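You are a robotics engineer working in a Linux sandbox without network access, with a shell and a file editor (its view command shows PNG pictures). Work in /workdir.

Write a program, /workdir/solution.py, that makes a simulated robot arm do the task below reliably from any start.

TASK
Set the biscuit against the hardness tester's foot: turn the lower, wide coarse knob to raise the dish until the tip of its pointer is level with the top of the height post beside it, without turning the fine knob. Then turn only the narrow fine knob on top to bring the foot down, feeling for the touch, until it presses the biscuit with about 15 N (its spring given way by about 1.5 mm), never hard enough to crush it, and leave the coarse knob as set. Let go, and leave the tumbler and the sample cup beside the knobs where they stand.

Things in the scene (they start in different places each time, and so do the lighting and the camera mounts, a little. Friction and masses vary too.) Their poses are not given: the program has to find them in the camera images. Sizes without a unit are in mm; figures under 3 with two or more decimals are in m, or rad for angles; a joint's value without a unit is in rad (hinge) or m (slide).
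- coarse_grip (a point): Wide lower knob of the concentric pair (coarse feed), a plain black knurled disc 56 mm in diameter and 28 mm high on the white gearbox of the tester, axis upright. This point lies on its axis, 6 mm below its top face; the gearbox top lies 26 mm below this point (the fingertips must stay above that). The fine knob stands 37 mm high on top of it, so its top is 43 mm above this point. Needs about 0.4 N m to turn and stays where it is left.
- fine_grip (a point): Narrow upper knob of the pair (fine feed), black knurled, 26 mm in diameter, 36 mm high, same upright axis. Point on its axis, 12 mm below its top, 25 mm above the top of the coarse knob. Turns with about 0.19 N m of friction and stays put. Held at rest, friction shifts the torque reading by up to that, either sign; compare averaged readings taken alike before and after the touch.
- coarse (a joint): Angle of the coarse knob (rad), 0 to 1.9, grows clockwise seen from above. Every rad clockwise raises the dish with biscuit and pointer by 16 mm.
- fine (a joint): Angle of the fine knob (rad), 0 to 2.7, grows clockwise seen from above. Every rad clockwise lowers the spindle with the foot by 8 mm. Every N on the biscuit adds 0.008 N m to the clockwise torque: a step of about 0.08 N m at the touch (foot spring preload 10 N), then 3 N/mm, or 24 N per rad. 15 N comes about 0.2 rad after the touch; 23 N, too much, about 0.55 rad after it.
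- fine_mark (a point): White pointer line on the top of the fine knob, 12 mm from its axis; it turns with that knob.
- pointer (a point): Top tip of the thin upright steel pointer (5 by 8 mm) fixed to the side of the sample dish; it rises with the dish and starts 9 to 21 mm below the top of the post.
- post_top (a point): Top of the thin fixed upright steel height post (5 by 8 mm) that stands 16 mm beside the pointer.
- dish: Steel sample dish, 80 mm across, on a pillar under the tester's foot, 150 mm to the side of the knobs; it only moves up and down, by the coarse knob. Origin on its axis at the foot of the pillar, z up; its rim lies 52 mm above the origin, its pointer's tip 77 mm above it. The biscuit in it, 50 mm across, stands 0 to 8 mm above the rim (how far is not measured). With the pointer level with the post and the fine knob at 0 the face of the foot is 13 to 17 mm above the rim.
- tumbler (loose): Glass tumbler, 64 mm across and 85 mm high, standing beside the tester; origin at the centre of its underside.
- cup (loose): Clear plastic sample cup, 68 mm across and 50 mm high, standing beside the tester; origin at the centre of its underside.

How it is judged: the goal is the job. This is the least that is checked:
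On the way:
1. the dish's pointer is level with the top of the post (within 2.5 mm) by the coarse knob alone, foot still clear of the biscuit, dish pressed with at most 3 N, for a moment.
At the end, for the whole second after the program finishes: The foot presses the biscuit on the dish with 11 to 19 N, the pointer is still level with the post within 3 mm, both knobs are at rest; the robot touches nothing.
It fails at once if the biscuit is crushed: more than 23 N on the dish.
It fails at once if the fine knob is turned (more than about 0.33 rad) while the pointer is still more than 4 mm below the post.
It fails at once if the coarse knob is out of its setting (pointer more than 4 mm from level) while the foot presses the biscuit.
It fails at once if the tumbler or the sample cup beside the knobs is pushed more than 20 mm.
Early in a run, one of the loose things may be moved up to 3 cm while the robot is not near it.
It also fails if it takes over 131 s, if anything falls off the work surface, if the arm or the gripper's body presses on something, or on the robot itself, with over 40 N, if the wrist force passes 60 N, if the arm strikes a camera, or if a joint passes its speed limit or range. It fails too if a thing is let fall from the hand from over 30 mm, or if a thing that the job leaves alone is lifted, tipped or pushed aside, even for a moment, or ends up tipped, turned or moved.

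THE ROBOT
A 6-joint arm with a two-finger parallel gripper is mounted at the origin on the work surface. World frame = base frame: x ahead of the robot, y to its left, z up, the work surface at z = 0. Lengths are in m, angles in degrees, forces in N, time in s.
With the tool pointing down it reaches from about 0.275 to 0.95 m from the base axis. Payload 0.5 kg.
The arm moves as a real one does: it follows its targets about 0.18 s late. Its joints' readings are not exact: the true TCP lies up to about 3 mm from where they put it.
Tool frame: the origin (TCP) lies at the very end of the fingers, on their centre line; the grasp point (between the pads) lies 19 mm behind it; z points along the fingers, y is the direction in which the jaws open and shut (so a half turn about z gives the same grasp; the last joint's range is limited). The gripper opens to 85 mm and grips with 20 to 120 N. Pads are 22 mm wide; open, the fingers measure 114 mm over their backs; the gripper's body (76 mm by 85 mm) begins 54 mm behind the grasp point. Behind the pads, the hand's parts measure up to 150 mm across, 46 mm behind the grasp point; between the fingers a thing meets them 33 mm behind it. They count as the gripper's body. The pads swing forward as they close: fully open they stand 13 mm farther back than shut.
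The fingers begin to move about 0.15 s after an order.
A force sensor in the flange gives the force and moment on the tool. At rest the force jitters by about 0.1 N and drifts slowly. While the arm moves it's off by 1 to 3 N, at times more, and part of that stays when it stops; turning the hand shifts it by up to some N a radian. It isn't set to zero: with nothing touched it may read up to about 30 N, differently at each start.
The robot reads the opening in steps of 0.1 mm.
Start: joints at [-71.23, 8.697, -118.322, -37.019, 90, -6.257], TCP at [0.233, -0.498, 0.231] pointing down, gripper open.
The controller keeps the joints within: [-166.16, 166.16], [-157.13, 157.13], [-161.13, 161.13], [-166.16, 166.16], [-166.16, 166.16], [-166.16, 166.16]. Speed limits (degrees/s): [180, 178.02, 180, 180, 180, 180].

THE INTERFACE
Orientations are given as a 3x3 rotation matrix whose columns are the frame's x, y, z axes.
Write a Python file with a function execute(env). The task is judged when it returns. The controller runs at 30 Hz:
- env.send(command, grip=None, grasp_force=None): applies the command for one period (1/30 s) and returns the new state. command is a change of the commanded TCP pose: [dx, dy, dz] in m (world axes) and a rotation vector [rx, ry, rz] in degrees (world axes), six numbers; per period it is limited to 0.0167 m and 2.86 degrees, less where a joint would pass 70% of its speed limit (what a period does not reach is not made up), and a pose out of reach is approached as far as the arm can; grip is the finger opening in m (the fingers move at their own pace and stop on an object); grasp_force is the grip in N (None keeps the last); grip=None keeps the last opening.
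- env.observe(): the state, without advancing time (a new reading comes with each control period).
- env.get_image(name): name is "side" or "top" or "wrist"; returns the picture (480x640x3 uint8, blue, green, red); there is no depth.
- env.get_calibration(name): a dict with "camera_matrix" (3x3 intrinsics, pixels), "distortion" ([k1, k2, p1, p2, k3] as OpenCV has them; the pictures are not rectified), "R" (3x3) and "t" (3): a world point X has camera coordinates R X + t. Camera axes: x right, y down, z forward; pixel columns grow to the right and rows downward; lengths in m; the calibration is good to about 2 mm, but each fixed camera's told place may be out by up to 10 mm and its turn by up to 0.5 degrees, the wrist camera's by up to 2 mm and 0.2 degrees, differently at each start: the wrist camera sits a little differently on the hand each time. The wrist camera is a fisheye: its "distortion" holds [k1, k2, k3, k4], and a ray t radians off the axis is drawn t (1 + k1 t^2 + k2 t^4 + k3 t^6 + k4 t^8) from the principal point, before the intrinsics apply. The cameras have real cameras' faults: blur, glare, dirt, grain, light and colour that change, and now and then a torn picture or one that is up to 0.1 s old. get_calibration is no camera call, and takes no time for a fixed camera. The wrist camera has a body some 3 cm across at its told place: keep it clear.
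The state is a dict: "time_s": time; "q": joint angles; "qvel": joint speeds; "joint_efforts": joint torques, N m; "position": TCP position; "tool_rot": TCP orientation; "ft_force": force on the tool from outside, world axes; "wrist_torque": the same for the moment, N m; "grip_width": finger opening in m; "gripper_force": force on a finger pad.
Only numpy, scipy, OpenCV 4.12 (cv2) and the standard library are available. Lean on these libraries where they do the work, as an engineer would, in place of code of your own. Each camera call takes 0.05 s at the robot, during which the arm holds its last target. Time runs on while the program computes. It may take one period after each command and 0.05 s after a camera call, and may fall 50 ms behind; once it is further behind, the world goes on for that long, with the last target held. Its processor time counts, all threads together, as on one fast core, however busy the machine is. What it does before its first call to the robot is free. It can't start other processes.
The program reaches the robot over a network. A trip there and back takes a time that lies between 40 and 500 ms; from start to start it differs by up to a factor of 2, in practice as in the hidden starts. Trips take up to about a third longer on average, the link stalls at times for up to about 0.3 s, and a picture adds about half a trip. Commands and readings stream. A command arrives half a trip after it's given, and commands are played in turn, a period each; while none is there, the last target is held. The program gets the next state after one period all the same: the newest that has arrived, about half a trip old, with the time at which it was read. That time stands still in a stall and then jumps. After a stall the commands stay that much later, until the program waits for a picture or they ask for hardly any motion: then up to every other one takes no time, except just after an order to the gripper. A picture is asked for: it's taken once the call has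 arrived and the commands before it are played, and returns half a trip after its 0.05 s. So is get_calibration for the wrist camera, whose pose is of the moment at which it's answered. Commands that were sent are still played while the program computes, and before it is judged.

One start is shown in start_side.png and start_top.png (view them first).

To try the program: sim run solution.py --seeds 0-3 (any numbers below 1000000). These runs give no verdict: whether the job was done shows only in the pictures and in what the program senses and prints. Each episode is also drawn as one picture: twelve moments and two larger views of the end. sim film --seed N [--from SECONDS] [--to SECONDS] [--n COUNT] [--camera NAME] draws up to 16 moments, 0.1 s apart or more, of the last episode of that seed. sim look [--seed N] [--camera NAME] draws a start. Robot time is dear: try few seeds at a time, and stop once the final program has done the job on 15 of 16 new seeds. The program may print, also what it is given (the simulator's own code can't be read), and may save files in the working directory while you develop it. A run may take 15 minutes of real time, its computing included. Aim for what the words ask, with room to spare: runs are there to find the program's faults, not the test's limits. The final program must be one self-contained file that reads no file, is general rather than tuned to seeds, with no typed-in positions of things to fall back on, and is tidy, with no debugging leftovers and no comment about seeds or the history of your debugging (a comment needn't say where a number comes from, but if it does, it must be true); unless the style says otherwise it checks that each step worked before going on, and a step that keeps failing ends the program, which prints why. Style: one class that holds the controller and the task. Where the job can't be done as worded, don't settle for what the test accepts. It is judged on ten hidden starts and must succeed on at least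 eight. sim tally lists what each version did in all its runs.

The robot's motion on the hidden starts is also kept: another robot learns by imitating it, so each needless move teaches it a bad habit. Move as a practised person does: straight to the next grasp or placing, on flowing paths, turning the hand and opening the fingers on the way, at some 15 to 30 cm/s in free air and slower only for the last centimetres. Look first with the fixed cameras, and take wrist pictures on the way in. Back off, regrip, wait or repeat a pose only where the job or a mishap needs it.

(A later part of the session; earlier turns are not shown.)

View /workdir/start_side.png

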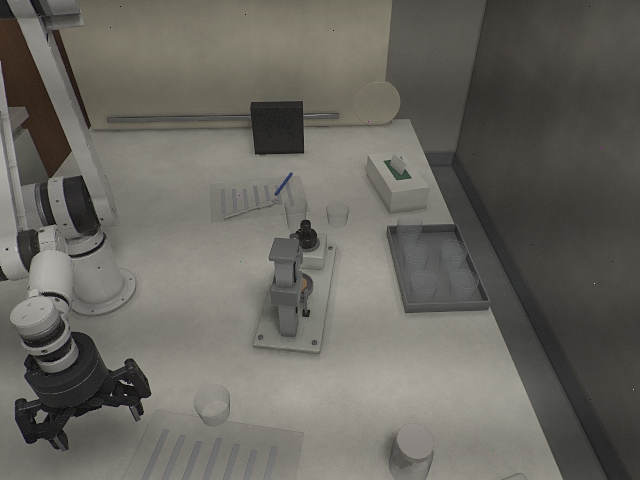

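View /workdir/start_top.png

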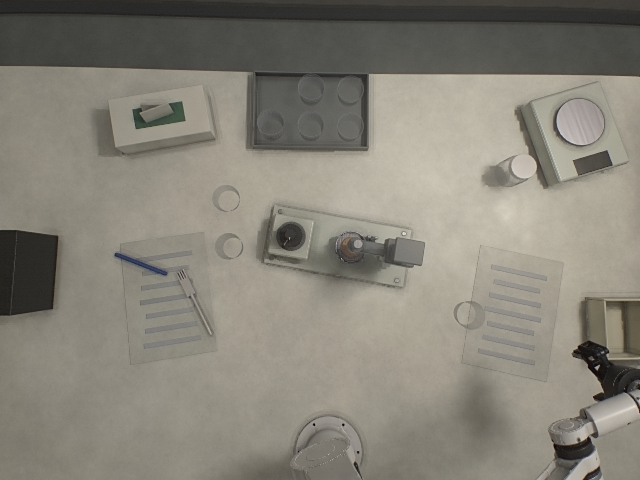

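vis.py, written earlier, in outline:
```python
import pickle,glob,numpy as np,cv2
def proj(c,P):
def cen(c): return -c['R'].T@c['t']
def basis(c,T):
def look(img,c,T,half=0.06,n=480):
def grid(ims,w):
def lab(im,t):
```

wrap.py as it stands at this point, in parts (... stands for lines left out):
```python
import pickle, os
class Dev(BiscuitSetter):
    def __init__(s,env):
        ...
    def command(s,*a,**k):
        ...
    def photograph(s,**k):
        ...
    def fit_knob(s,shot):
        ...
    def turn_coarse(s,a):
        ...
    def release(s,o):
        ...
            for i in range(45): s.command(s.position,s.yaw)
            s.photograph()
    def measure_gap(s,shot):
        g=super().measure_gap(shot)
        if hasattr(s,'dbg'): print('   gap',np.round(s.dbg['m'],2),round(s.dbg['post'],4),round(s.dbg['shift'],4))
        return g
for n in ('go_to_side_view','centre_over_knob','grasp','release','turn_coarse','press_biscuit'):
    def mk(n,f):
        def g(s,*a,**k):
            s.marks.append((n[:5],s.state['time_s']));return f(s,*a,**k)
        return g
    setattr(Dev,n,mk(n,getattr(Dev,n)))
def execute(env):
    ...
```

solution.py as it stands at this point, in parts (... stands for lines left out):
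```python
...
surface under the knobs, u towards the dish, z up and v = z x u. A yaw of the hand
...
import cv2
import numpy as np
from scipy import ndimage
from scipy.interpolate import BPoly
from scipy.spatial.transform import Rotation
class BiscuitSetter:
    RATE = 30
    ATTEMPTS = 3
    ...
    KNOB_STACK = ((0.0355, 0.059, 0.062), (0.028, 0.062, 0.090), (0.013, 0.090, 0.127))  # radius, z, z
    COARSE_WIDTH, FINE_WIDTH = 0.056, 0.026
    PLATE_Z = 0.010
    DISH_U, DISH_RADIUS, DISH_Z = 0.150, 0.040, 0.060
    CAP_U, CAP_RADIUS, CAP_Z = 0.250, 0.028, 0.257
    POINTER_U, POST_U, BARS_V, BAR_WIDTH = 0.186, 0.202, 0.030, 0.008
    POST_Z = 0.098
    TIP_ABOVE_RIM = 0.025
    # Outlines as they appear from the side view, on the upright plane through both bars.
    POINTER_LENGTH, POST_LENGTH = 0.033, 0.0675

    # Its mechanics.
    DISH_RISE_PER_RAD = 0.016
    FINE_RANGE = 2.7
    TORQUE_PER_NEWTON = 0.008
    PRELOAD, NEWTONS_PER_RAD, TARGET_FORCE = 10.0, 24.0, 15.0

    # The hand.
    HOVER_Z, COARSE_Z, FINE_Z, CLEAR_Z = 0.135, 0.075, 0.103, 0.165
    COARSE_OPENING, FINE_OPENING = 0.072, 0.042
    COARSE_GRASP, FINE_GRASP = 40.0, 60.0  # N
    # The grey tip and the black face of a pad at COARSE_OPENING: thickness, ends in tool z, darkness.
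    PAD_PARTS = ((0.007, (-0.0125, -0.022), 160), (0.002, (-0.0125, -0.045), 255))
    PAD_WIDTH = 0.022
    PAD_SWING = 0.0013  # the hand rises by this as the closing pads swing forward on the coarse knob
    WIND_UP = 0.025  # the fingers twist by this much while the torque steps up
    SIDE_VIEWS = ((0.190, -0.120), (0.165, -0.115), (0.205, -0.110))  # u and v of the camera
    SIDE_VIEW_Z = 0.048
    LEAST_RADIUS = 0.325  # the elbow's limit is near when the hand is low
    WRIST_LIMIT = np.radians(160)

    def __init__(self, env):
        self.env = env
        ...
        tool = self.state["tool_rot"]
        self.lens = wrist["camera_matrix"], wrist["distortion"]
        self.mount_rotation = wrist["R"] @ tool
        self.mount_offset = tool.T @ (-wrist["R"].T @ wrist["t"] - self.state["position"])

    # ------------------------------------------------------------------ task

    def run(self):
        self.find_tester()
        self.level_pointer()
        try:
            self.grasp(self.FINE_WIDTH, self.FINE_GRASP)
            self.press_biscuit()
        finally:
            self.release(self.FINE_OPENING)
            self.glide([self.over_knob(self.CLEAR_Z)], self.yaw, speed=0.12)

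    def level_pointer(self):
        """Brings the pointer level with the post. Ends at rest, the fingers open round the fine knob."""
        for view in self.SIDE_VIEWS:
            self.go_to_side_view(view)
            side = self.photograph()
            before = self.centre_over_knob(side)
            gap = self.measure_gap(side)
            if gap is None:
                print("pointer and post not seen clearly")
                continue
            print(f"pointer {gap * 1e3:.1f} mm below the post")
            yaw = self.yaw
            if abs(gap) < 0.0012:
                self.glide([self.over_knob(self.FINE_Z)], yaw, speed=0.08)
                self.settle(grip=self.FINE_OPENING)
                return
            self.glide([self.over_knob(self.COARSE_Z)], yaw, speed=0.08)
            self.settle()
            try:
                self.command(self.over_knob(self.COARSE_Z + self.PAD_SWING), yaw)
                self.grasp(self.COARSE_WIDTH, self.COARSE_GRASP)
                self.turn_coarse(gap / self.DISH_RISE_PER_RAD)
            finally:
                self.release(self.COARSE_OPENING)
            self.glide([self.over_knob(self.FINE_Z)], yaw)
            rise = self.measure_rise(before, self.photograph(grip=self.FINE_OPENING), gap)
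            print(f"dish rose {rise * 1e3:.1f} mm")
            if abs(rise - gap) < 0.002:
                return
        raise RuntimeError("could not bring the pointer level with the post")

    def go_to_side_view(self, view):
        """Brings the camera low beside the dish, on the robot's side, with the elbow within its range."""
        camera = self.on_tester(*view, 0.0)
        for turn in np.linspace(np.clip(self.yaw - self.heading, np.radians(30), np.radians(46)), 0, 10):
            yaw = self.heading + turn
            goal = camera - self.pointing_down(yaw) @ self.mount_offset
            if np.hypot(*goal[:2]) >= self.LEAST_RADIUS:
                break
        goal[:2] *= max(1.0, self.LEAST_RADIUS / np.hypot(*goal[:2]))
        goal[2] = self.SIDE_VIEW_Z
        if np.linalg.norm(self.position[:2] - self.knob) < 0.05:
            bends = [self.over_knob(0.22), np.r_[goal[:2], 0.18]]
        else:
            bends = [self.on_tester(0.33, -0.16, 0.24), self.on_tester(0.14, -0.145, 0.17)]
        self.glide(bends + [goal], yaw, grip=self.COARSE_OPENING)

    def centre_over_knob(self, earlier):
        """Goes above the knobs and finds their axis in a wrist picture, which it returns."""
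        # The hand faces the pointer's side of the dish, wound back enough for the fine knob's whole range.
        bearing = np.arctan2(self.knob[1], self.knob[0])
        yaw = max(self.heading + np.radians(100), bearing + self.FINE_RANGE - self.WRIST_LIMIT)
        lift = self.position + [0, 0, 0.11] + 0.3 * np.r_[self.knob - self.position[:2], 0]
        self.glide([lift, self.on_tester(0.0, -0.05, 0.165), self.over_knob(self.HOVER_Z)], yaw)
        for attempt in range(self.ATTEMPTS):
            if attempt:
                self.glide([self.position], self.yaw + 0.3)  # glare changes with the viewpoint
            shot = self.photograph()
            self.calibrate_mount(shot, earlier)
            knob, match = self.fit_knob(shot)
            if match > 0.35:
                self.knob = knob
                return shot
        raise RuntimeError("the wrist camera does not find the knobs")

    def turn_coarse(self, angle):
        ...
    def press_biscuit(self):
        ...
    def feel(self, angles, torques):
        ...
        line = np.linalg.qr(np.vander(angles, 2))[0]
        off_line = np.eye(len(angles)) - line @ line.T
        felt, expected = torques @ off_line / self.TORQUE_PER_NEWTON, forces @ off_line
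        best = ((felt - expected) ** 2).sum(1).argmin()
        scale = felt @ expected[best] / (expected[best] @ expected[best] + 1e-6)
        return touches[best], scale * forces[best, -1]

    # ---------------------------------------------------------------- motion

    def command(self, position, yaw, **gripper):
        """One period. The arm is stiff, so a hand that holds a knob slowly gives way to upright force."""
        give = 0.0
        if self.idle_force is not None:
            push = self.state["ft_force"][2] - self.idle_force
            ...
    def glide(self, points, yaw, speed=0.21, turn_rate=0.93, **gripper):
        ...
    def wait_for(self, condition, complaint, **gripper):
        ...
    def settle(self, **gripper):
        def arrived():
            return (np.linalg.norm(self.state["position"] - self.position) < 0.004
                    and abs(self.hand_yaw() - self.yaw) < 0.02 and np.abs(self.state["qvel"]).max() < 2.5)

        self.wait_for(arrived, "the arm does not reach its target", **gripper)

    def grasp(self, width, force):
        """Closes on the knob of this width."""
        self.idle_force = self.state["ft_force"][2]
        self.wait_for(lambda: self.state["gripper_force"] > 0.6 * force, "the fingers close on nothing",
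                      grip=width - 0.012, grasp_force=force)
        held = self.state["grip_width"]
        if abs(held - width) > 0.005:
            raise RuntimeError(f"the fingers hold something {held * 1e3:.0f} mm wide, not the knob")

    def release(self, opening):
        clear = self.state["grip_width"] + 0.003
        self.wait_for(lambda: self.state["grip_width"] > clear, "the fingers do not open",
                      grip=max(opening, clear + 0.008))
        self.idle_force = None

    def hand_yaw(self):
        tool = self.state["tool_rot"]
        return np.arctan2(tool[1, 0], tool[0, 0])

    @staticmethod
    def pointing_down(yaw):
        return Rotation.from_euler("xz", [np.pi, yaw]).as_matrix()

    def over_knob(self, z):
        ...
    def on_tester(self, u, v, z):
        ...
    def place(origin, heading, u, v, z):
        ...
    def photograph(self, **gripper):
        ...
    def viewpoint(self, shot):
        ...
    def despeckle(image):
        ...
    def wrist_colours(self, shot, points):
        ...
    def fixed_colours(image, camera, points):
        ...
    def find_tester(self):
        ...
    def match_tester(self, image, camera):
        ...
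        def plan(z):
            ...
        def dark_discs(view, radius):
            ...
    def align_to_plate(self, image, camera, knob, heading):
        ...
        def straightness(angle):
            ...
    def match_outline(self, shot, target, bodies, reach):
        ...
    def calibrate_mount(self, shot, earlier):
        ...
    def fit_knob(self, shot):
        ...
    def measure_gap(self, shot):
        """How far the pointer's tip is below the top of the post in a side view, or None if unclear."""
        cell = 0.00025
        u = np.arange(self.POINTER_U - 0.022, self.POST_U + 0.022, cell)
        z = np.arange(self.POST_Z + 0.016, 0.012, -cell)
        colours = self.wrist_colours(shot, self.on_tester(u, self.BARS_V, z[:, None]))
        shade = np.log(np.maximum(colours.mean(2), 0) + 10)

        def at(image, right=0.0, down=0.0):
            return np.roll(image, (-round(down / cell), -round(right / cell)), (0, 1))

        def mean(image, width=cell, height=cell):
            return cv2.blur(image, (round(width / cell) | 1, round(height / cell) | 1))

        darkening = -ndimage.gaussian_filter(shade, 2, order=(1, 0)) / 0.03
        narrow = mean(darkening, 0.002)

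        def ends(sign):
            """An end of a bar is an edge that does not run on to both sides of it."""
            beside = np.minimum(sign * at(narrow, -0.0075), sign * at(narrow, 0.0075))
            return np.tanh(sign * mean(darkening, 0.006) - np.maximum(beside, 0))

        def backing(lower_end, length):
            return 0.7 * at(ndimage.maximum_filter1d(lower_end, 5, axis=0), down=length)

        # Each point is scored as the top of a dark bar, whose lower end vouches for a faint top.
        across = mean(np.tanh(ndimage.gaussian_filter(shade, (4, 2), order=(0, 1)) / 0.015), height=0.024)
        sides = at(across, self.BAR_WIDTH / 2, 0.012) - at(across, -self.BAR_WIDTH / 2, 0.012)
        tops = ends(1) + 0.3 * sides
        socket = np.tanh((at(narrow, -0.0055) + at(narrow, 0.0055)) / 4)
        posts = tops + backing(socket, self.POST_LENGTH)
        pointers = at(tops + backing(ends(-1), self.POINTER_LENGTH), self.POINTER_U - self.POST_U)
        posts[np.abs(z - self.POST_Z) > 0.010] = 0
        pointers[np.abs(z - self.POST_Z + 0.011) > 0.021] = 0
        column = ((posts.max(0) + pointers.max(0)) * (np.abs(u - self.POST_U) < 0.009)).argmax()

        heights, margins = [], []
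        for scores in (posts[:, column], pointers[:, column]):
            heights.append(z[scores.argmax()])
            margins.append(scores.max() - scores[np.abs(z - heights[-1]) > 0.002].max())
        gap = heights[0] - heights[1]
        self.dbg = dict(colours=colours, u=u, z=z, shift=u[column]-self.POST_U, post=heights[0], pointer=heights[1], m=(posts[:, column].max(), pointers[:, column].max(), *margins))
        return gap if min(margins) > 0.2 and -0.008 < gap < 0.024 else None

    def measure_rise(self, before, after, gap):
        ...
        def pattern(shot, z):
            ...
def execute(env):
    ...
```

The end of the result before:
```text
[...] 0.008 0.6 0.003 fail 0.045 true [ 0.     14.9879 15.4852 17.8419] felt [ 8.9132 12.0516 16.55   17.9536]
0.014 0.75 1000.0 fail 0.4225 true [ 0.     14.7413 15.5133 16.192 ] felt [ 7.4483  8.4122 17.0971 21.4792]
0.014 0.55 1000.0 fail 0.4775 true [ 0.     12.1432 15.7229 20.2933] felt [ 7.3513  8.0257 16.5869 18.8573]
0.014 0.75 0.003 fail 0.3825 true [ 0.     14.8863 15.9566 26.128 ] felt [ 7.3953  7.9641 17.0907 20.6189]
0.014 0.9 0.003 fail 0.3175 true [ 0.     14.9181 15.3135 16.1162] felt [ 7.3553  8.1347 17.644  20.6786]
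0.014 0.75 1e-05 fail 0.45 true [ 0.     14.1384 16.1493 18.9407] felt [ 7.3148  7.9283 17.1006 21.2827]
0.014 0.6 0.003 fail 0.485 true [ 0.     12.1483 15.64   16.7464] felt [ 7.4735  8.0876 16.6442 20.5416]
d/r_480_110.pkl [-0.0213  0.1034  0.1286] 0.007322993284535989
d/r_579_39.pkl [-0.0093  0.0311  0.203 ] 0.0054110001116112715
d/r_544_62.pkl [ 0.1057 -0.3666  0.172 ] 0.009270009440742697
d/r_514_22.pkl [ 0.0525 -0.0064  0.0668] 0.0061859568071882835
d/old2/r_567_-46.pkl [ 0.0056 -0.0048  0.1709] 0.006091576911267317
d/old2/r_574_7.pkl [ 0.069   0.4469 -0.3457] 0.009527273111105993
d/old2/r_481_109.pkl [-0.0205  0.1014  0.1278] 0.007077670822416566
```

```bash
cd /workdir; cat > simfeel2.py <<'E'
from vis import *
import sys
LOG=[]
for f in glob.glob('d/r_*')+glob.glob('d/old*/r_*'):
    o=pickle.load(open(f,'rb'));t0,t1=o['marks'][6][1],o['marks'][7][1];L=[l for l in o['log'] if t0<=l['time_s']<=t1]
    y=np.array([np.arctan2(l['tool_rot'][1,0],l['tool_rot'][0,0]) for l in L]);A=[];T=[];last=.03
    for a,l in zip(y[0]-y,L):
        if a>last+.002: last=a;A.append(a);T.append(l['wrist_torque'][2])
    a,m=np.array(A),np.array(T);LOG.append((f,a,m));k=a<a[-1]-.25
    if k.sum()>30:
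        r=m[k]-np.polyval(np.polyfit(a[k],m[k],3),a[k]);print(f,'da %.3f sd %.4f max %.3f'%(np.median(np.diff(a)),r.std(),abs(r).max()),np.array([np.mean(r[j:]*r[:-j])/r.var() for j in(1,2,3,5,8)]).round(2))
def feel(angles,torques,W,lc,wh,bend):
    r=angles>angles[-1]-W;angles,torques=angles[r],torques[r]
    touches=np.arange(angles[-1]+.025,max(.35,angles[0]+.2),-.004)
    if len(touches)==0: return angles[-1],0.
    F=np.interp(angles-touches[:,None],[-.025,0,1],[0,10,34]);D=abs(angles-angles[:,None])
    K=wh*np.eye(len(angles))+np.exp(-D/lc)+bend**2*np.exp(-.5*D**2)
    P=np.linalg.inv(K);z=(torques-torques.mean())/.008
    d=z-F;b=((d@P)*d).sum(1).argmin();e=F[b]@P
    return touches[b],(z@e)/(F[b]@e+1e-6)*F[b,-1]
def trial(rng,par,sig):
    T=rng.uniform(.55,2.2);D=int(rng.uniform(8,28));A=rng.uniform(0,.6);A2=rng.uniform(0,.12);p,p2=rng.uniform(0,6.3,2)
    cmd=[0.]*40;touch=0;rate=0;last=.03;a=[];t=[];n=0;stall=0
    for i in range(1500):
        rate=np.clip((touch+.208-cmd[-1])/.12,0,min(rate+.08,.6));cmd.append(cmd[-1]+rate/30)
        n=.6*n+.8*sig*rng.standard_t(5)*.78
        if stall: stall-=1;continue
        if rng.random()<.015: stall=rng.integers(2,10)
        x=cmd[-D]
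        if x<last+.002: continue
        last=x;a.append(x);t.append(A*np.sin(x+p)+A2*np.sin(2*x+p2)+n+.008*np.interp(x-T,[-.025,0,1],[0,10,34]))
        touch,f=feel(np.array(a),np.array(t),*par)
        if x>touch+.183 or x>2.66: break
    return np.interp(cmd[-1]-T,[-.025,0,1],[0,10,34]),f
for par in((.9,.03,.3,100),(1.3,.03,.3,100),(1.3,.06,.3,100),(1.3,.03,.3,50)):
  print(par,[np.round((lambda r:(a[-1]-r[0],r[1]))(feel(a,m,*par)),2).tolist() for f,a,m in LOG])
  for sig in(.009,.014):
    rng=np.random.default_rng(1);R=np.array([trial(rng,par,sig) for i in range(250)]);bad=(R[:,0]<11)|(R[:,0]>19)
    print('  ',sig,'fail',bad.mean(),'true',np.percentile(R[~bad,0],[1,50,99]),R[:,0].max().round(1),'felt good',np.percentile(R[~bad,1],[1,10,90,99]),'felt bad',np.sort(R[bad,1])[-4:])
E
OMP_NUM_THREADS=1 python3 simfeel2.py
```

```text
d/r_480_110.pkl da 0.013 sd 0.0073 max 0.022 [ 0.2  -0.05 -0.13  0.06 -0.01]
d/r_579_39.pkl da 0.012 sd 0.0056 max 0.014 [ 0.24  0.06 -0.09  0.05 -0.06]
d/r_544_62.pkl da 0.009 sd 0.0091 max 0.027 [ 0.54  0.25  0.06 -0.   -0.19]
d/r_514_22.pkl da 0.010 sd 0.0059 max 0.013 [ 0.29  0.07  0.08  0.07 -0.22]
d/old2/r_567_-46.pkl da 0.010 sd 0.0059 max 0.015 [ 0.2   0.23  0.17  0.2  -0.2 ]
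d/old2/r_574_7.pkl da 0.011 sd 0.0097 max 0.028 [ 0.24  0.06 -0.09 -0.02 -0.01]
d/old2/r_481_109.pkl da 0.013 sd 0.0070 max 0.015 [ 0.36  0.01 -0.05 -0.18 -0.04]
d/old/r_491_31.pkl da 0.010 sd 0.0049 max 0.011 [ 0.27  0.22  0.16 -0.07 -0.08]
d/old/r_543_-9.pkl da 0.011 sd 0.0053 max 0.012 [ 0.29  0.17  0.15 -0.28 -0.15]
d/old/r_567_-45.pkl da 0.011 sd 0.0059 max 0.016 [ 0.22 -0.05 -0.11 -0.16  0.  ]
d/old/r_530_115.pkl da 0.010 sd 0.0059 max 0.017 [ 0.25  0.12  0.02  0.06 -0.07]
d/old/r_481_109.pkl da 0.013 sd 0.0070 max 0.019 [ 0.4   0.19 -0.02 -0.17 -0.21]
(0.9, 0.03, 0.3, 100) [[0.19, 16.08], [0.19, 14.3], [0.18, 15.49], [0.19, 15.83], [0.19, 13.21], [0.19, 18.77], [0.19, 12.32], [0.18, 15.42], [0.18, 15.34], [0.19, 16.91], [0.18, 14.4], [-0.03, 0.0], [0.16, 14.63]]
   0.009 fail 0.04 true [13.7247 14.9937 15.1233] 15.5 felt good [11.6482 12.5416 16.3186 18.644 ] felt bad [ 8.5897  8.8152 12.1303 15.0729]
   0.014 fail 0.34 true [11.9889 14.982  16.0402] 34.0 felt good [ 7.906  10.9626 17.6585 22.1527] felt bad [13.591  13.6776 13.6995 14.1934]
(1.3, 0.03, 0.3, 100) [[0.19, 16.12], [0.19, 14.23], [0.18, 15.52], [0.19, 15.87], [0.19, 13.26], [0.19, 18.41], [0.19, 12.48], [0.18, 15.34], [0.18, 15.33], [0.19, 16.83], [0.18, 14.4], [-0.03, 0.0], [0.16, 14.68]]
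   0.009 fail 0.02 true [14.4066 14.9987 15.8027] 16.3 felt good [10.8236 12.702  16.5196 18.672 ] felt bad [ 7.4389  7.563   9.7963 10.0622]
   0.014 fail 0.328 true [12.582  14.9861 16.7567] 18.8 felt good [ 7.5984 11.0262 17.6689 21.501 ] felt bad [13.9454 17.0557 17.5507 21.8189]
(1.3, 0.06, 0.3, 100) [[0.19, 16.43], [0.19, 13.99], [0.18, 15.4], [0.19, 15.91], [0.19, 13.07], [0.19, 19.15], [0.19, 12.16], [0.18, 15.36], [0.18, 15.23], [0.19, 17.1], [0.18, 14.12], [-0.03, 0.0], [0.16, 14.56]]
   0.009 fail 0.056 true [13.8573 14.9874 17.0715] 17.9 felt good [10.6603 12.432  17.0756 19.8717] felt bad [ 8.4401  8.7843  9.3258 10.2514]
   0.014 fail 0.332 true [13.1604 14.9941 15.4525] 16.9 felt good [ 8.0195 10.9604 18.2515 20.9481] felt bad [14.1116 15.9005 17.1642 17.3053]
(1.3, 0.03, 0.3, 50) [[0.19, 16.02], [0.19, 14.35], [0.18, 15.47], [0.19, 15.78], [0.19, 13.23], [0.19, 18.51], [0.19, 12.75], [0.18, 15.13], [0.18, 15.17], [0.19, 16.64], [0.18, 14.38], [-0.03, 0.0], [0.16, 14.73]]
   0.009 fail 0.012 true [13.5628 14.993  15.6121] 16.3 felt good [ 9.9243 12.2416 16.4914 18.0926] felt bad [7.6556 7.8865 8.1164]
   0.014 fail 0.26 true [13.6152 14.9849 16.2879] 16.6 felt good [ 9.7125 11.6886 17.7672 20.596 ] felt bad [14.0161 17.4605 17.4805 17.6747]
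```

```bash
cd /workdir; python3 - <<'E'
import re
s=open('solution.py').read()
def rep(a,b,new):
    global s
    i=s.index(a);j=s.index(b,i);s=s[:i]+new+s[j:]
def sub(a,b):
    global s
    assert s.count(a)==1,a;s=s.replace(a,b)
rep('    # Its mechanics.','    # The hand.','''    # Its mechanics.
    DISH_RISE_PER_RAD = 0.016
    FINE_RANGE = 2.7
    TORQUE_PER_NEWTON = 0.008
    PRELOAD, NEWTONS_PER_RAD, TARGET_FORCE = 10.0, 24.0, 15.0
    SQUEEZE = (TARGET_FORCE - PRELOAD) / NEWTONS_PER_RAD  # turn of the fine knob after the touch
    STEP_WIDTH = 0.025  # turn over which the torque steps up at the touch
    COARSE_LAG = 0.02  # the coarse knob turns this much less than the hand

''')
sub("    WIND_UP = 0.025  # the fingers twist by this much while the torque steps up\n","")
rep('    def run(self)','    def go_to_side_view','''    def run(self):
        self.find_tester()
        self.level_pointer()
        try:
            self.grasp(self.FINE_WIDTH, self.FINE_GRASP)
            self.press_biscuit()
        finally:
            self.release(self.FINE_OPENING)
            self.glide([self.over_knob(self.CLEAR_Z)], self.yaw, speed=0.12)

    def level_pointer(self):
        """Brings the pointer level with the post. Ends at rest, the fingers open round the fine knob."""
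        least_gap = 0.007
        for view in self.SIDE_VIEWS:
            self.go_to_side_view(view)
            side = self.photograph()
            self.go_over_knob()
            before = self.locate_knob(side)
            gap = self.measure_gap(side)
            if gap is None or not least_gap < gap < 0.023:
                print("pointer and post not seen clearly")
                continue
            print(f"pointer {gap * 1e3:.1f} mm below the post")
            yaw = self.yaw
            if abs(gap) < 0.0012:
                self.glide([self.over_knob(self.FINE_Z)], yaw, speed=0.08)
                self.settle(grip=self.FINE_OPENING)
                return
            self.turn_coarse(gap / self.DISH_RISE_PER_RAD)
            least_gap = -0.008
            self.glide([self.over_knob(self.FINE_Z)], yaw)
            rise = self.measure_rise(before, self.photograph(grip=self.FINE_OPENING), gap)
            print(f"dish rose {rise * 1e3:.1f} mm")
            if abs(rise - gap) < 0.002:
                return
        raise RuntimeError("could not bring the pointer level with the post")

''')
rep('    def centre_over_knob','    # ---------------------------------------------------------------- motion','''    def go_over_knob(self):
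        """Arcs up over the knobs, the camera on the pointer's side, the wrist wound back for the fine knob."""
        bearing = np.arctan2(self.knob[1], self.knob[0])
        yaw = max(self.heading + np.radians(100), bearing + self.FINE_RANGE - self.WRIST_LIMIT)
        lift = self.position + np.r_[0.3 * (self.knob - self.position[:2]), 0.11]
        self.glide([lift, self.on_tester(0.0, -0.05, 0.165), self.over_knob(self.HOVER_Z)], yaw)

    def locate_knob(self, earlier=None):
        """Finds the knobs' axis in a wrist picture from above them, which it returns."""
        for attempt in range(self.ATTEMPTS):
            if attempt:
                self.glide([self.position], self.yaw + 0.2)  # glare changes with the viewpoint
            shot = self.photograph()
            self.calibrate_mount(shot, earlier or shot)
            knob, match = self.fit_knob(shot)
            if match > 0.35:
                self.knob = knob
                return shot
        raise RuntimeError("the wrist camera does not find the knobs")

    def turn_coarse(self, angle):
        """Goes down to the coarse knob, turns it clockwise and lets go."""
        self.glide([self.over_knob(self.COARSE_Z)], self.yaw, speed=0.08)
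        self.settle()
        try:
            self.command(self.over_knob(self.COARSE_Z + self.PAD_SWING), self.yaw)
            self.grasp(self.COARSE_WIDTH, self.COARSE_GRASP)
            self.glide([self.position], self.yaw - angle - np.sign(angle) * self.COARSE_LAG, turn_rate=0.6)
            self.wait_for(lambda: abs(self.hand_yaw() - self.yaw) < 0.03, "the coarse knob does not turn")
        finally:
            self.release(self.COARSE_OPENING)

    def press_biscuit(self):
        """Sets the force with the held fine knob. After a doubtful touch it backs off and feels again."""
        first_yaw = self.yaw
        for attempt in range(self.ATTEMPTS):
            if attempt:
                self.glide([self.position], min(self.yaw + self.SQUEEZE + 0.5, first_yaw), turn_rate=0.6)
                self.settle()
            force = self.turn_through_touch(self.FINE_RANGE - (first_yaw - self.yaw))
            print(f"fine knob at {first_yaw - self.yaw:.2f} rad, {force:.1f} N felt")
            if abs(force / self.TARGET_FORCE - 1) < 0.3:
                return
        raise RuntimeError("the touch on the biscuit is not felt clearly")

    def turn_through_touch(self, travel):
        """Turns clockwise to the touch and on to the target force, and returns the force felt there.

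        Until the touch is felt it is taken to lie just beyond the newest reading, and the command
        runs no further ahead than that allows, so a slow link cannot lead to a crushed biscuit.
        """
        start = self.yaw
        angles, torques = [], []  # readings taken while the knob turns
        touch, rate, turned = 0.0, 0.0, 0.04
        for _ in range(30 * self.RATE):
            goal = min(touch + self.SQUEEZE, travel - 0.02)
            rate = np.clip((goal - (start - self.yaw)) / 0.12, 0.0, min(rate + 0.08, 0.6))
            self.command(self.position, self.yaw - rate / self.RATE)
            if start - self.hand_yaw() < turned + 0.002:
                continue
            turned = start - self.hand_yaw()
            angles.append(turned)
            torques.append(self.state["wrist_torque"][2])
            touch, force = self.feel(np.array(angles), np.array(torques))
            if turned > touch + self.SQUEEZE - 0.025:
                return force
            if turned > travel - 0.04:
                raise RuntimeError("the fine knob is at the end of its range")
        raise RuntimeError("the fine knob does not turn")

    def feel(self, angles, torques):
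        """The angle of the touch that best explains the latest readings, and the force they show now.

        The biscuit adds a step and a ramp of known size to friction, noise and the sensor's smooth
        drift with the hand's turn. The fit is weighted by the covariance of those three.
        """
        recent = angles > angles[-1] - 1.2
        angles, readings = angles[recent], (torques[recent] - torques[-1]) / self.TORQUE_PER_NEWTON
        touches = np.arange(angles[-1] + self.STEP_WIDTH, angles[0] + 0.28, -0.004)
        if not len(touches):
            return angles[-1] + self.STEP_WIDTH, 0.0
        forces = np.interp(angles - touches[:, None], [-self.STEP_WIDTH, 0, 1],
                           [0, self.PRELOAD, self.PRELOAD + self.NEWTONS_PER_RAD])
        apart = np.abs(angles - angles[:, None])
        weights = np.linalg.inv(0.7 * np.eye(len(angles)) + np.exp(-apart / 0.02) + 2500 * np.exp(-apart ** 2 / 2))
        misfits = readings - forces
        best = (misfits @ weights * misfits).sum(1).argmin()
        probe = forces[best] @ weights
        return touches[best], forces[best, -1] * (probe @ readings) / (probe @ forces[best] + 1e-9)

''')
rep('    def grasp(','    def release','''    def grasp(self, width, force):
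        """Closes on the knob of this width. After a miss it rises, looks for the knob and comes down again."""
        height = self.position[2]
        for attempt in range(self.ATTEMPTS):
            if attempt:
                self.release(self.COARSE_OPENING)
                self.glide([np.r_[self.position[:2], self.HOVER_Z]], self.yaw, speed=0.12)
                self.locate_knob()
                self.glide([self.over_knob(height)], self.yaw, speed=0.08)
                self.settle()
            self.idle_force = self.state["ft_force"][2]
            self.wait_for(lambda: self.state["gripper_force"] > 0.6 * force or self.state["grip_width"] < width - 0.01,
                          "the fingers do not close", grip=width - 0.012, grasp_force=force)
            if abs(self.state["grip_width"] - width) < 0.005:
                return
            print(f"the fingers stopped at {self.state['grip_width'] * 1e3:.0f} mm, not on the knob")
        raise RuntimeError("could not grasp the knob")

''')
sub("        return gap if min(margins) > 0.2 and -0.008 < gap < 0.024 else None\n","        return heights[0] - heights[1] if min(margins) > 0.2 else None\n")
sub("        gap = heights[0] - heights[1]\n","")
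s=re.sub(r"        self\.dbg.*\n","",s)
open('solution.py','w').write(s)
w=open('wrap.py').read().replace("'centre_over_knob'","'go_over_knob'");open('wrap.py','w').write(w)
E
cat > simfeel3.py <<'E'
from vis import *
from solution import BiscuitSetter as B
import io,contextlib
def trial(rng,sig,rho):
    T=rng.uniform(.55,2.2);D=int(rng.uniform(8,28));A=rng.uniform(0,.6);A2=rng.uniform(0,.08);p,p2=rng.uniform(0,6.3,2)
    b=B.__new__(B);b.yaw=0.;b.position=np.zeros(3);cmd=[0.]*40;st=dict(n=0,stall=0,x=0)
    def command(pos,yaw):
        b.yaw=yaw;cmd.append(-yaw);st['n']=rho*st['n']+np.sqrt(1-rho**2)*sig*rng.standard_normal()
        if st['stall']: st['stall']-=1;return
        if rng.random()<.015: st['stall']=rng.integers(2,10)
        x=st['x']=cmd[-D];b.state=dict(wrist_torque=[0,0,A*np.sin(x+p)+A2*np.sin(2*x+p2)+st['n']+.008*np.interp(x-T,[-.025,0,1],[0,10,34])])
    b.command=command;b.hand_yaw=lambda:-st['x'];b.settle=lambda:[command(0,b.yaw) for i in range(45)]
    o=io.StringIO()
    with contextlib.redirect_stdout(o):
        try: b.press_biscuit()
        except RuntimeError as e: pass
    f=lambda x:np.interp(x-T,[-.025,0,1],[0,10,34])
    return f(cmd[-1]),f(max(cmd)),o.getvalue().count('\n')
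for sig,rho in((.007,.3),(.0105,.5),(.014,.5)):
    rng=np.random.default_rng(1);R=np.array([trial(rng,sig,rho) for i in range(300)]);bad=(R[:,0]<11)|(R[:,0]>19)|(R[:,1]>23)
    print(sig,'fail',bad.mean(),'retry',(R[:,2]>1).mean(),np.percentile(R[:,0],[1,50,99]),R[:,1].max())
E
OMP_NUM_THREADS=1 python3 simfeel3.py; cat solution.py
```

```text
0.007 fail 0.0 retry 0.0 [14.0792 15.0094 15.2071] 15.598049201679881
0.0105 fail 0.0033333333333333335 retry 0.02666666666666667 [14.0615 15.0137 16.1925] 16.976141000363924
0.014 fail 0.02 retry 0.13666666666666666 [ 0.     15.0057 16.6701] 20.54325067402427
"""Sets a biscuit against the foot of a hardness tester.

The top camera finds the tester. On the way to the knobs the wrist camera looks
under the tester's arm at the pointer and the post, and then down at the knobs.
The coarse knob is turned by the gap that was seen, the fine knob by feel.

Lengths are in m and angles in rad. The tester's frame has its origin on the work
surface under the knobs, u towards the dish, z up and v = z x u. A yaw of the hand
is the heading of the tool's x axis, on whose side the wrist camera sits.
"""
import cv2
import numpy as np
from scipy import ndimage
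from scipy.interpolate import BPoly
from scipy.spatial.transform import Rotation


class BiscuitSetter:
    RATE = 30
    ATTEMPTS = 3

    # The tester, in its own frame.
    KNOB_STACK = ((0.0355, 0.059, 0.062), (0.028, 0.062, 0.090), (0.013, 0.090, 0.127))  # radius, z, z
    COARSE_WIDTH, FINE_WIDTH = 0.056, 0.026
    PLATE_Z = 0.010
    DISH_U, DISH_RADIUS, DISH_Z = 0.150, 0.040, 0.060
    CAP_U, CAP_RADIUS, CAP_Z = 0.250, 0.028, 0.257
    POINTER_U, POST_U, BARS_V, BAR_WIDTH = 0.186, 0.202, 0.030, 0.008
    POST_Z = 0.098
    TIP_ABOVE_RIM = 0.025
    # Outlines as they appear from the side view, on the upright plane through both bars.
    POINTER_LENGTH, POST_LENGTH = 0.033, 0.0675

    # Its mechanics.
    DISH_RISE_PER_RAD = 0.016
    FINE_RANGE = 2.7
    TORQUE_PER_NEWTON = 0.008
    PRELOAD, NEWTONS_PER_RAD, TARGET_FORCE = 10.0, 24.0, 15.0
    SQUEEZE = (TARGET_FORCE - PRELOAD) / NEWTONS_PER_RAD  # turn of the fine knob after the touch
    STEP_WIDTH = 0.025  # turn over which the torque steps up at the touch
    COARSE_LAG = 0.02  # the coarse knob turns this much less than the hand

    # The hand.
    HOVER_Z, COARSE_Z, FINE_Z, CLEAR_Z = 0.135, 0.075, 0.103, 0.165
    COARSE_OPENING, FINE_OPENING = 0.072, 0.042
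    COARSE_GRASP, FINE_GRASP = 40.0, 60.0  # N
    # The grey tip and the black face of a pad at COARSE_OPENING: thickness, ends in tool z, darkness.
    PAD_PARTS = ((0.007, (-0.0125, -0.022), 160), (0.002, (-0.0125, -0.045), 255))
    PAD_WIDTH = 0.022
    PAD_SWING = 0.0013  # the hand rises by this as the closing pads swing forward on the coarse knob
    SIDE_VIEWS = ((0.190, -0.120), (0.165, -0.115), (0.205, -0.110))  # u and v of the camera
    SIDE_VIEW_Z = 0.048
    LEAST_RADIUS = 0.325  # the elbow's limit is near when the hand is low
    WRIST_LIMIT = np.radians(160)

    def __init__(self, env):
        self.env = env
        self.state = env.observe()
        self.position = self.state["position"].copy()  # the commanded pose
        self.yaw = self.hand_yaw()
        self.idle_force = None  # while a knob is held: the upward force read before the grasp
        self.give = 0.0  # how far the hand has given way upward, on top of the commanded pose
        self.knob = None  # x and y of the knobs' axis
        self.heading = None  # of the tester's u axis

        wrist = env.get_calibration("wrist")
        self.state = env.observe()
        tool = self.state["tool_rot"]
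        self.lens = wrist["camera_matrix"], wrist["distortion"]
        self.mount_rotation = wrist["R"] @ tool
        self.mount_offset = tool.T @ (-wrist["R"].T @ wrist["t"] - self.state["position"])

    # ------------------------------------------------------------------ task

    def run(self):
        self.find_tester()
        self.level_pointer()
        try:
            self.grasp(self.FINE_WIDTH, self.FINE_GRASP)
            self.press_biscuit()
        finally:
            self.release(self.FINE_OPENING)
            self.glide([self.over_knob(self.CLEAR_Z)], self.yaw, speed=0.12)

    def level_pointer(self):
        """Brings the pointer level with the post. Ends at rest, the fingers open round the fine knob."""
        least_gap = 0.007
        for view in self.SIDE_VIEWS:
            self.go_to_side_view(view)
            side = self.photograph()
            self.go_over_knob()
            before = self.locate_knob(side)
            gap = self.measure_gap(side)
            if gap is None or not least_gap < gap < 0.023:
                print("pointer and post not seen clearly")
                continue
            print(f"pointer {gap * 1e3:.1f} mm below the post")
            yaw = self.yaw
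            if abs(gap) < 0.0012:
                self.glide([self.over_knob(self.FINE_Z)], yaw, speed=0.08)
                self.settle(grip=self.FINE_OPENING)
                return
            self.turn_coarse(gap / self.DISH_RISE_PER_RAD)
            least_gap = -0.008
            self.glide([self.over_knob(self.FINE_Z)], yaw)
            rise = self.measure_rise(before, self.photograph(grip=self.FINE_OPENING), gap)
            print(f"dish rose {rise * 1e3:.1f} mm")
            if abs(rise - gap) < 0.002:
                return
        raise RuntimeError("could not bring the pointer level with the post")

    def go_to_side_view(self, view):
        """Brings the camera low beside the dish, on the robot's side, with the elbow within its range."""
        camera = self.on_tester(*view, 0.0)
        for turn in np.linspace(np.clip(self.yaw - self.heading, np.radians(30), np.radians(46)), 0, 10):
            yaw = self.heading + turn
            goal = camera - self.pointing_down(yaw) @ self.mount_offset
            if np.hypot(*goal[:2]) >= self.LEAST_RADIUS:
                break
        goal[:2] *= max(1.0, self.LEAST_RADIUS / np.hypot(*goal[:2]))
        goal[2] = self.SIDE_VIEW_Z
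        if np.linalg.norm(self.position[:2] - self.knob) < 0.05:
            bends = [self.over_knob(0.22), np.r_[goal[:2], 0.18]]
        else:
            bends = [self.on_tester(0.33, -0.16, 0.24), self.on_tester(0.14, -0.145, 0.17)]
        self.glide(bends + [goal], yaw, grip=self.COARSE_OPENING)

    def go_over_knob(self):
        """Arcs up over the knobs, the camera on the pointer's side, the wrist wound back for the fine knob."""
        bearing = np.arctan2(self.knob[1], self.knob[0])
        yaw = max(self.heading + np.radians(100), bearing + self.FINE_RANGE - self.WRIST_LIMIT)
        lift = self.position + np.r_[0.3 * (self.knob - self.position[:2]), 0.11]
        self.glide([lift, self.on_tester(0.0, -0.05, 0.165), self.over_knob(self.HOVER_Z)], yaw)

    def locate_knob(self, earlier=None):
        """Finds the knobs' axis in a wrist picture from above them, which it returns."""
        for attempt in range(self.ATTEMPTS):
            if attempt:
                self.glide([self.position], self.yaw + 0.2)  # glare changes with the viewpoint
            shot = self.photograph()
            self.calibrate_mount(shot, earlier or shot)
            knob, match = self.fit_knob(shot)
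            if match > 0.35:
                self.knob = knob
                return shot
        raise RuntimeError("the wrist camera does not find the knobs")

    def turn_coarse(self, angle):
        """Goes down to the coarse knob, turns it clockwise and lets go."""
        self.glide([self.over_knob(self.COARSE_Z)], self.yaw, speed=0.08)
        self.settle()
        try:
            self.command(self.over_knob(self.COARSE_Z + self.PAD_SWING), self.yaw)
            self.grasp(self.COARSE_WIDTH, self.COARSE_GRASP)
            self.glide([self.position], self.yaw - angle - np.sign(angle) * self.COARSE_LAG, turn_rate=0.6)
            self.wait_for(lambda: abs(self.hand_yaw() - self.yaw) < 0.03, "the coarse knob does not turn")
        finally:
            self.release(self.COARSE_OPENING)

    def press_biscuit(self):
        """Sets the force with the held fine knob. After a doubtful touch it backs off and feels again."""
        first_yaw = self.yaw
        for attempt in range(self.ATTEMPTS):
            if attempt:
                self.glide([self.position], min(self.yaw + self.SQUEEZE + 0.5, first_yaw), turn_rate=0.6)
                self.settle()
            force = self.turn_through_touch(self.FINE_RANGE - (first_yaw - self.yaw))
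            print(f"fine knob at {first_yaw - self.yaw:.2f} rad, {force:.1f} N felt")
            if abs(force / self.TARGET_FORCE - 1) < 0.3:
                return
        raise RuntimeError("the touch on the biscuit is not felt clearly")

    def turn_through_touch(self, travel):
        """Turns clockwise to the touch and on to the target force, and returns the force felt there.

        Until the touch is felt it is taken to lie just beyond the newest reading, and the command
        runs no further ahead than that allows, so a slow link cannot lead to a crushed biscuit.
        """
        start = self.yaw
        angles, torques = [], []  # readings taken while the knob turns
        touch, rate, turned = 0.0, 0.0, 0.04
        for _ in range(30 * self.RATE):
            goal = min(touch + self.SQUEEZE, travel - 0.02)
            rate = np.clip((goal - (start - self.yaw)) / 0.12, 0.0, min(rate + 0.08, 0.6))
            self.command(self.position, self.yaw - rate / self.RATE)
            if start - self.hand_yaw() < turned + 0.002:
                continue
            turned = start - self.hand_yaw()
            angles.append(turned)
            torques.append(self.state["wrist_torque"][2])
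            touch, force = self.feel(np.array(angles), np.array(torques))
            if turned > touch + self.SQUEEZE - 0.025:
                return force
            if turned > travel - 0.04:
                raise RuntimeError("the fine knob is at the end of its range")
        raise RuntimeError("the fine knob does not turn")

    def feel(self, angles, torques):
        """The angle of the touch that best explains the latest readings, and the force they show now.

        The biscuit adds a step and a ramp of known size to friction, noise and the sensor's smooth
        drift with the hand's turn. The fit is weighted by the covariance of those three.
        """
        recent = angles > angles[-1] - 1.2
        angles, readings = angles[recent], (torques[recent] - torques[-1]) / self.TORQUE_PER_NEWTON
        touches = np.arange(angles[-1] + self.STEP_WIDTH, angles[0] + 0.28, -0.004)
        if not len(touches):
            return angles[-1] + self.STEP_WIDTH, 0.0
        forces = np.interp(angles - touches[:, None], [-self.STEP_WIDTH, 0, 1],
                           [0, self.PRELOAD, self.PRELOAD + self.NEWTONS_PER_RAD])
        apart = np.abs(angles - angles[:, None])
        weights = np.linalg.inv(0.7 * np.eye(len(angles)) + np.exp(-apart / 0.02) + 2500 * np.exp(-apart ** 2 / 2))
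        misfits = readings - forces
        best = (misfits @ weights * misfits).sum(1).argmin()
        probe = forces[best] @ weights
        return touches[best], forces[best, -1] * (probe @ readings) / (probe @ forces[best] + 1e-9)

    # ---------------------------------------------------------------- motion

    def command(self, position, yaw, **gripper):
        """One period. The arm is stiff, so a hand that holds a knob slowly gives way to upright force."""
        give = 0.0
        if self.idle_force is not None:
            push = self.state["ft_force"][2] - self.idle_force
            give = np.clip(self.give + 3e-5 * (push - np.clip(push, -4, 4)) / self.RATE, -0.003, 0.003)
        move = position - self.position + [0, 0, give - self.give]
        self.state = self.env.send(np.r_[move, 0.0, 0.0, np.degrees(yaw - self.yaw)], **gripper)
        self.position, self.yaw, self.give = np.array(position), yaw, give

    def glide(self, points, yaw, speed=0.21, turn_rate=0.93, **gripper):
        """Moves along the Bezier curve with these control points, at no more than these mean speeds."""
        curve = BPoly(np.array([self.position, *points])[:, None], [0, 1])(np.linspace(0, 1, 200))
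        along = np.r_[0, np.cumsum(np.linalg.norm(np.diff(curve, axis=0), axis=1) + 1e-9)]
        first_yaw = self.yaw
        duration = max(along[-1] / speed, abs(yaw - first_yaw) / turn_rate, 0.5)
        for t in np.linspace(0, 1, round(duration * self.RATE) + 1)[1:]:
            share = t * t * (3 - 2 * t)
            position = np.array([np.interp(share * along[-1], along, c) for c in curve.T])
            self.command(position, first_yaw + share * (yaw - first_yaw), **gripper)

    def wait_for(self, condition, complaint, **gripper):
        for _ in range(4 * self.RATE):
            self.command(self.position, self.yaw, **gripper)
            if condition():
                return
        raise RuntimeError(complaint)

    def settle(self, **gripper):
        def arrived():
            return (np.linalg.norm(self.state["position"] - self.position) < 0.004
                    and abs(self.hand_yaw() - self.yaw) < 0.02 and np.abs(self.state["qvel"]).max() < 2.5)

        self.wait_for(arrived, "the arm does not reach its target", **gripper)

    def grasp(self, width, force):
        """Closes on the knob of this width. After a miss it rises, looks for the knob and comes down again."""
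        height = self.position[2]
        for attempt in range(self.ATTEMPTS):
            if attempt:
                self.release(self.COARSE_OPENING)
                self.glide([np.r_[self.position[:2], self.HOVER_Z]], self.yaw, speed=0.12)
                self.locate_knob()
                self.glide([self.over_knob(height)], self.yaw, speed=0.08)
                self.settle()
            self.idle_force = self.state["ft_force"][2]
            self.wait_for(lambda: self.state["gripper_force"] > 0.6 * force or self.state["grip_width"] < width - 0.01,
                          "the fingers do not close", grip=width - 0.012, grasp_force=force)
            if abs(self.state["grip_width"] - width) < 0.005:
                return
            print(f"the fingers stopped at {self.state['grip_width'] * 1e3:.0f} mm, not on the knob")
        raise RuntimeError("could not grasp the knob")

    def release(self, opening):
        clear = self.state["grip_width"] + 0.003
        self.wait_for(lambda: self.state["grip_width"] > clear, "the fingers do not open",
                      grip=max(opening, clear + 0.008))
        self.idle_force = None

    def hand_yaw(self):
        tool = self.state["tool_rot"]
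        return np.arctan2(tool[1, 0], tool[0, 0])

    @staticmethod
    def pointing_down(yaw):
        return Rotation.from_euler("xz", [np.pi, yaw]).as_matrix()

    def over_knob(self, z):
        return np.r_[self.knob, z]

    def on_tester(self, u, v, z):
        return self.place(self.knob, self.heading, u, v, z)

    @staticmethod
    def place(origin, heading, u, v, z):
        """World points from coordinates, which may be arrays, in a frame standing on the work surface."""
        c, s = np.cos(heading), np.sin(heading)
        return np.stack(np.broadcast_arrays(origin[0] + u * c - v * s, origin[1] + u * s + v * c, z), -1)

    # --------------------------------------------------------------- cameras

    def photograph(self, **gripper):
        """A wrist picture taken at rest, with the pose of the tool."""
        self.settle(**gripper)
        image = self.env.get_image("wrist")
        self.state = self.env.observe()
        return {"image": self.despeckle(image), "tcp": self.state["position"], "tool": self.state["tool_rot"]}

    def viewpoint(self, shot):
        return shot["tcp"] + shot["tool"] @ self.mount_offset

    @staticmethod
    def despeckle(image):
        """Removes single bad pixels and keeps thin lines."""
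        neighbours = np.uint8([[1, 1, 1], [1, 0, 1], [1, 1, 1]])
        return np.clip(image, cv2.erode(image, neighbours), cv2.dilate(image, neighbours)).astype(np.float32)

    def wrist_colours(self, shot, points):
        """The colours in a wrist picture at a grid of world points."""
        rays = (points - self.viewpoint(shot)) @ shot["tool"] @ self.mount_rotation.T
        matrix, distortion = self.lens
        aside = np.hypot(rays[..., 0], rays[..., 1])
        angle = np.arctan2(aside, rays[..., 2])
        radius = angle * np.polyval([*distortion[::-1], 1], angle ** 2)
        pixels = rays[..., :2] * (radius / (aside + 1e-9))[..., None] * matrix.diagonal()[:2] + matrix[:2, 2]
        return cv2.remap(shot["image"], pixels.astype(np.float32), None, cv2.INTER_CUBIC)

    @staticmethod
    def fixed_colours(image, camera, points):
        """The colours in a fixed camera's picture at a grid of world points."""
        rays = points @ camera["R"].T + camera["t"]
        flat = rays[..., :2] / rays[..., 2:]
        k1, k2, _, _, k3 = camera["distortion"]
        flat = flat * np.polyval([k3, k2, k1, 1], (flat ** 2).sum(-1, keepdims=True))
        matrix = camera["camera_matrix"]
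        pixels = flat * matrix.diagonal()[:2] + matrix[:2, 2]
        return cv2.remap(image, pixels.astype(np.float32), None, cv2.INTER_LINEAR, borderMode=cv2.BORDER_REPLICATE)

    def find_tester(self):
        camera = self.env.get_calibration("top")
        for _ in range(self.ATTEMPTS):
            image = self.env.get_image("top").astype(np.float32)
            knob, heading, match = self.match_tester(image, camera)
            if match > 1.2:
                self.knob, self.heading = knob, self.align_to_plate(image, camera, knob, heading)
                if abs(self.heading + np.pi / 2) > np.radians(45):
                    raise RuntimeError("the tester is turned so that its pointer cannot be viewed from here")
                return
        raise RuntimeError("the top camera does not find the tester")

    def match_tester(self, image, camera):
        """The place and heading at which dark knob, dish, orange biscuit and column cap fit best."""
        cell, corner = 0.003, np.array([0.2, -0.55])
        x, y = np.mgrid[0:230, 0:350] * cell

        def plan(z):
            return self.fixed_colours(image, camera, self.place(corner, 0.0, x, y, z))

        def dark_discs(view, radius):
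            half = round((radius + 0.011) / cell)
            ring = np.hypot(*np.mgrid[-half:half + 1, -half:half + 1]) * cell > radius
            grey = np.pad(view.mean(2), half, mode="edge")
            grey[::2, ::2] += 8  # keeps blank areas from matching
            return cv2.matchTemplate(grey, ring.astype(np.float32), cv2.TM_CCOEFF_NORMED)

        low = plan(self.DISH_Z)
        warmth = (low[..., 2] - low[..., 0]) / (low.sum(2) + 30)
        orange = ndimage.gaussian_filter(warmth, 3) - ndimage.gaussian_filter(warmth, 12)
        knobs = dark_discs(low, self.KNOB_STACK[0][0])
        dishes = dark_discs(low, self.DISH_RADIUS) + 0.5 * np.clip(orange / 0.05, 0, 1)
        caps = dark_discs(plan(self.CAP_Z), self.CAP_RADIUS)

        peaks = np.argwhere((knobs == ndimage.maximum_filter(knobs, 9)) & (knobs > 0.3))
        if not len(peaks):
            return None, None, 0.0
        headings = np.radians(np.arange(-180, 180))
        directions = np.array([np.cos(headings), np.sin(headings)])
        scores = sum(ndimage.map_coordinates(found, peaks.T[:, :, None] + directions[:, None] * u / cell, order=1)
                     for found, u in ((knobs, 0.0), (dishes, self.DISH_U), (caps, self.CAP_U)))
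        peak, turn = np.unravel_index(scores.argmax(), scores.shape)
        return corner + peaks[peak] * cell, headings[turn], scores.max()

    def align_to_plate(self, image, camera, knob, heading):
        """The nearby heading along which the long edges of the base plate run."""
        shade = np.log(ndimage.gaussian_filter(image.mean(2), 0.7) + 10)
        u = np.arange(-0.055, 0.29, 0.002)
        v = np.r_[np.linspace(-0.09, -0.05, 41), np.linspace(0.05, 0.09, 41)][:, None]

        def straightness(angle):
            strips = self.fixed_colours(shade, camera, self.place(knob, angle, u, v, self.PLATE_Z))
            edges = np.tanh(np.diff(strips.reshape(2, 41, -1), axis=1) / 0.02)
            return (edges.mean(2) ** 2).sum()

        return max(heading + np.radians(np.arange(-7, 7.1, 0.25)), key=straightness)

    def match_outline(self, shot, target, bodies, reach):
        """Where dark convex bodies round a target appear in a wrist picture.

        A body is its corner points and its darkness. Returns their shift across the line
        of sight, within reach, and how well the outline matches there (0 to 1).
        """
        cell, half, zoom = 0.0005, 120, 4
        margin = round(reach / cell)
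        centre = self.viewpoint(shot)
        sight = target - centre
        right = np.cross(sight, [0, 0, 1])
        axes = np.array([right, np.cross(sight, right)])
        axes /= np.linalg.norm(axes, axis=1, keepdims=True)

        steps = np.arange(-half - margin, half + margin + 1) * cell
        view = self.wrist_colours(shot, target + np.stack(np.meshgrid(steps, steps), -1) @ axes).mean(2)
        edges = np.array(np.gradient(cv2.GaussianBlur(view, (0, 0), 1.5)))
        edges /= np.hypot(*edges) + 4

        size = 2 * half + 1
        shape = np.zeros((size * zoom, size * zoom), np.uint8)
        for corners, darkness in bodies:
            rays = corners.reshape(-1, 3) - centre
            pixels = (rays @ axes.T / (rays @ sight)[:, None] * (sight @ sight) / cell + size / 2) * zoom
            cv2.fillConvexPoly(shape, cv2.convexHull(pixels.astype(np.int32)), darkness)
        shape = cv2.resize(shape, (size, size), interpolation=cv2.INTER_AREA).astype(np.float32)
        outline = -np.array(np.gradient(cv2.GaussianBlur(shape, (0, 0), 1.0)))

        match = sum(cv2.matchTemplate(e, o, cv2.TM_CCORR) for e, o in zip(edges, outline))
        _, best, _, peak = cv2.minMaxLoc(cv2.resize(match, None, fx=zoom, fy=zoom, interpolation=cv2.INTER_CUBIC))
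        return ((np.array(peak) + 0.5) / zoom - 0.5 - margin) * cell @ axes, best / np.hypot(*outline).sum()

    def calibrate_mount(self, shot, earlier):
        """Corrects the wrist camera's place on the hand by where it sees the pads in two pictures."""
        bodies = []
        for thickness, ends, darkness in self.PAD_PARTS:
            for side in (-1, 1):
                faces = side * (self.COARSE_OPENING / 2 + np.array([0, thickness]))
                corners = np.stack(np.meshgrid([-self.PAD_WIDTH / 2, self.PAD_WIDTH / 2], faces, ends), -1)
                bodies.append((shot["tcp"] + corners.reshape(-1, 3) @ shot["tool"].T, darkness))
        both = dict(shot, image=(shot["image"] + earlier["image"]) / 2)
        middle = np.mean([corners for corners, _ in bodies], axis=(0, 1))
        shift, match = self.match_outline(both, middle, bodies, 0.004)
        if match > 0.2 and np.linalg.norm(shift) < 0.0035:
            self.mount_offset = self.mount_offset - shot["tool"].T @ shift

    def fit_knob(self, shot):
        """The knobs' axis in a wrist picture from above, and how well their outline matches."""
        knob, centre = self.knob, self.viewpoint(shot)
        around = np.linspace(0, 2 * np.pi, 72)
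        for reach in (0.030, 0.004):
            stack = [(self.place(knob, around, radius, 0.0, np.array(ends)[:, None]), 255)
                     for radius, *ends in self.KNOB_STACK]
            middle = np.r_[knob, self.COARSE_Z]
            shift, match = self.match_outline(shot, middle, stack, reach)
            ray = middle + shift - centre
            knob = (centre + ray * (middle[2] - centre[2]) / ray[2])[:2]
        return knob, match

    def measure_gap(self, shot):
        """How far the pointer's tip is below the top of the post in a side view, or None if unclear."""
        cell = 0.00025
        u = np.arange(self.POINTER_U - 0.022, self.POST_U + 0.022, cell)
        z = np.arange(self.POST_Z + 0.016, 0.012, -cell)
        colours = self.wrist_colours(shot, self.on_tester(u, self.BARS_V, z[:, None]))
        shade = np.log(np.maximum(colours.mean(2), 0) + 10)

        def at(image, right=0.0, down=0.0):
            return np.roll(image, (-round(down / cell), -round(right / cell)), (0, 1))

        def mean(image, width=cell, height=cell):
            return cv2.blur(image, (round(width / cell) | 1, round(height / cell) | 1))

        darkening = -ndimage.gaussian_filter(shade, 2, order=(1, 0)) / 0.03
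        narrow = mean(darkening, 0.002)

        def ends(sign):
            """An end of a bar is an edge that does not run on to both sides of it."""
            beside = np.minimum(sign * at(narrow, -0.0075), sign * at(narrow, 0.0075))
            return np.tanh(sign * mean(darkening, 0.006) - np.maximum(beside, 0))

        def backing(lower_end, length):
            return 0.7 * at(ndimage.maximum_filter1d(lower_end, 5, axis=0), down=length)

        # Each point is scored as the top of a dark bar, whose lower end vouches for a faint top.
        across = mean(np.tanh(ndimage.gaussian_filter(shade, (4, 2), order=(0, 1)) / 0.015), height=0.024)
        sides = at(across, self.BAR_WIDTH / 2, 0.012) - at(across, -self.BAR_WIDTH / 2, 0.012)
        tops = ends(1) + 0.3 * sides
        socket = np.tanh((at(narrow, -0.0055) + at(narrow, 0.0055)) / 4)
        posts = tops + backing(socket, self.POST_LENGTH)
        pointers = at(tops + backing(ends(-1), self.POINTER_LENGTH), self.POINTER_U - self.POST_U)
        posts[np.abs(z - self.POST_Z) > 0.010] = 0
        pointers[np.abs(z - self.POST_Z + 0.011) > 0.021] = 0
        column = ((posts.max(0) + pointers.max(0)) * (np.abs(u - self.POST_U) < 0.009)).argmax()

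        heights, margins = [], []
        for scores in (posts[:, column], pointers[:, column]):
            heights.append(z[scores.argmax()])
            margins.append(scores.max() - scores[np.abs(z - heights[-1]) > 0.002].max())
        return heights[0] - heights[1] if min(margins) > 0.2 else None

    def measure_rise(self, before, after, gap):
        """How far the dish rose between two pictures from above the knobs, from its near half."""
        height = self.POST_Z - gap - self.TIP_ABOVE_RIM
        dish = self.on_tester(self.DISH_U, 0.0, 0.0)
        towards = self.viewpoint(before) - dish
        angles = np.arctan2(towards[1], towards[0]) + np.linspace(-1.4, 1.4, 70)
        radii = np.arange(0.012, 0.043, 0.0005)[:, None]

        def pattern(shot, z):
            colours = self.wrist_colours(shot, self.place(dish, angles, radii, 0.0, z))
            edges = ndimage.gaussian_filter(np.log(np.maximum(colours, 0) + 10), (2, 2, 0), order=(1, 0, 0))
            edges += 2 * (edges - edges.mean(2, keepdims=True))  # colour counts for more than shading
            return edges.ravel() / np.linalg.norm(edges)

        first = pattern(before, height)
        return max(gap + np.arange(-0.022, 0.008, 0.00025), key=lambda rise: first @ pattern(after, height + rise))


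def execute(env):
    try:
        BiscuitSetter(env).run()
    except RuntimeError as reason:
        print(f"stopped: {reason}")
```

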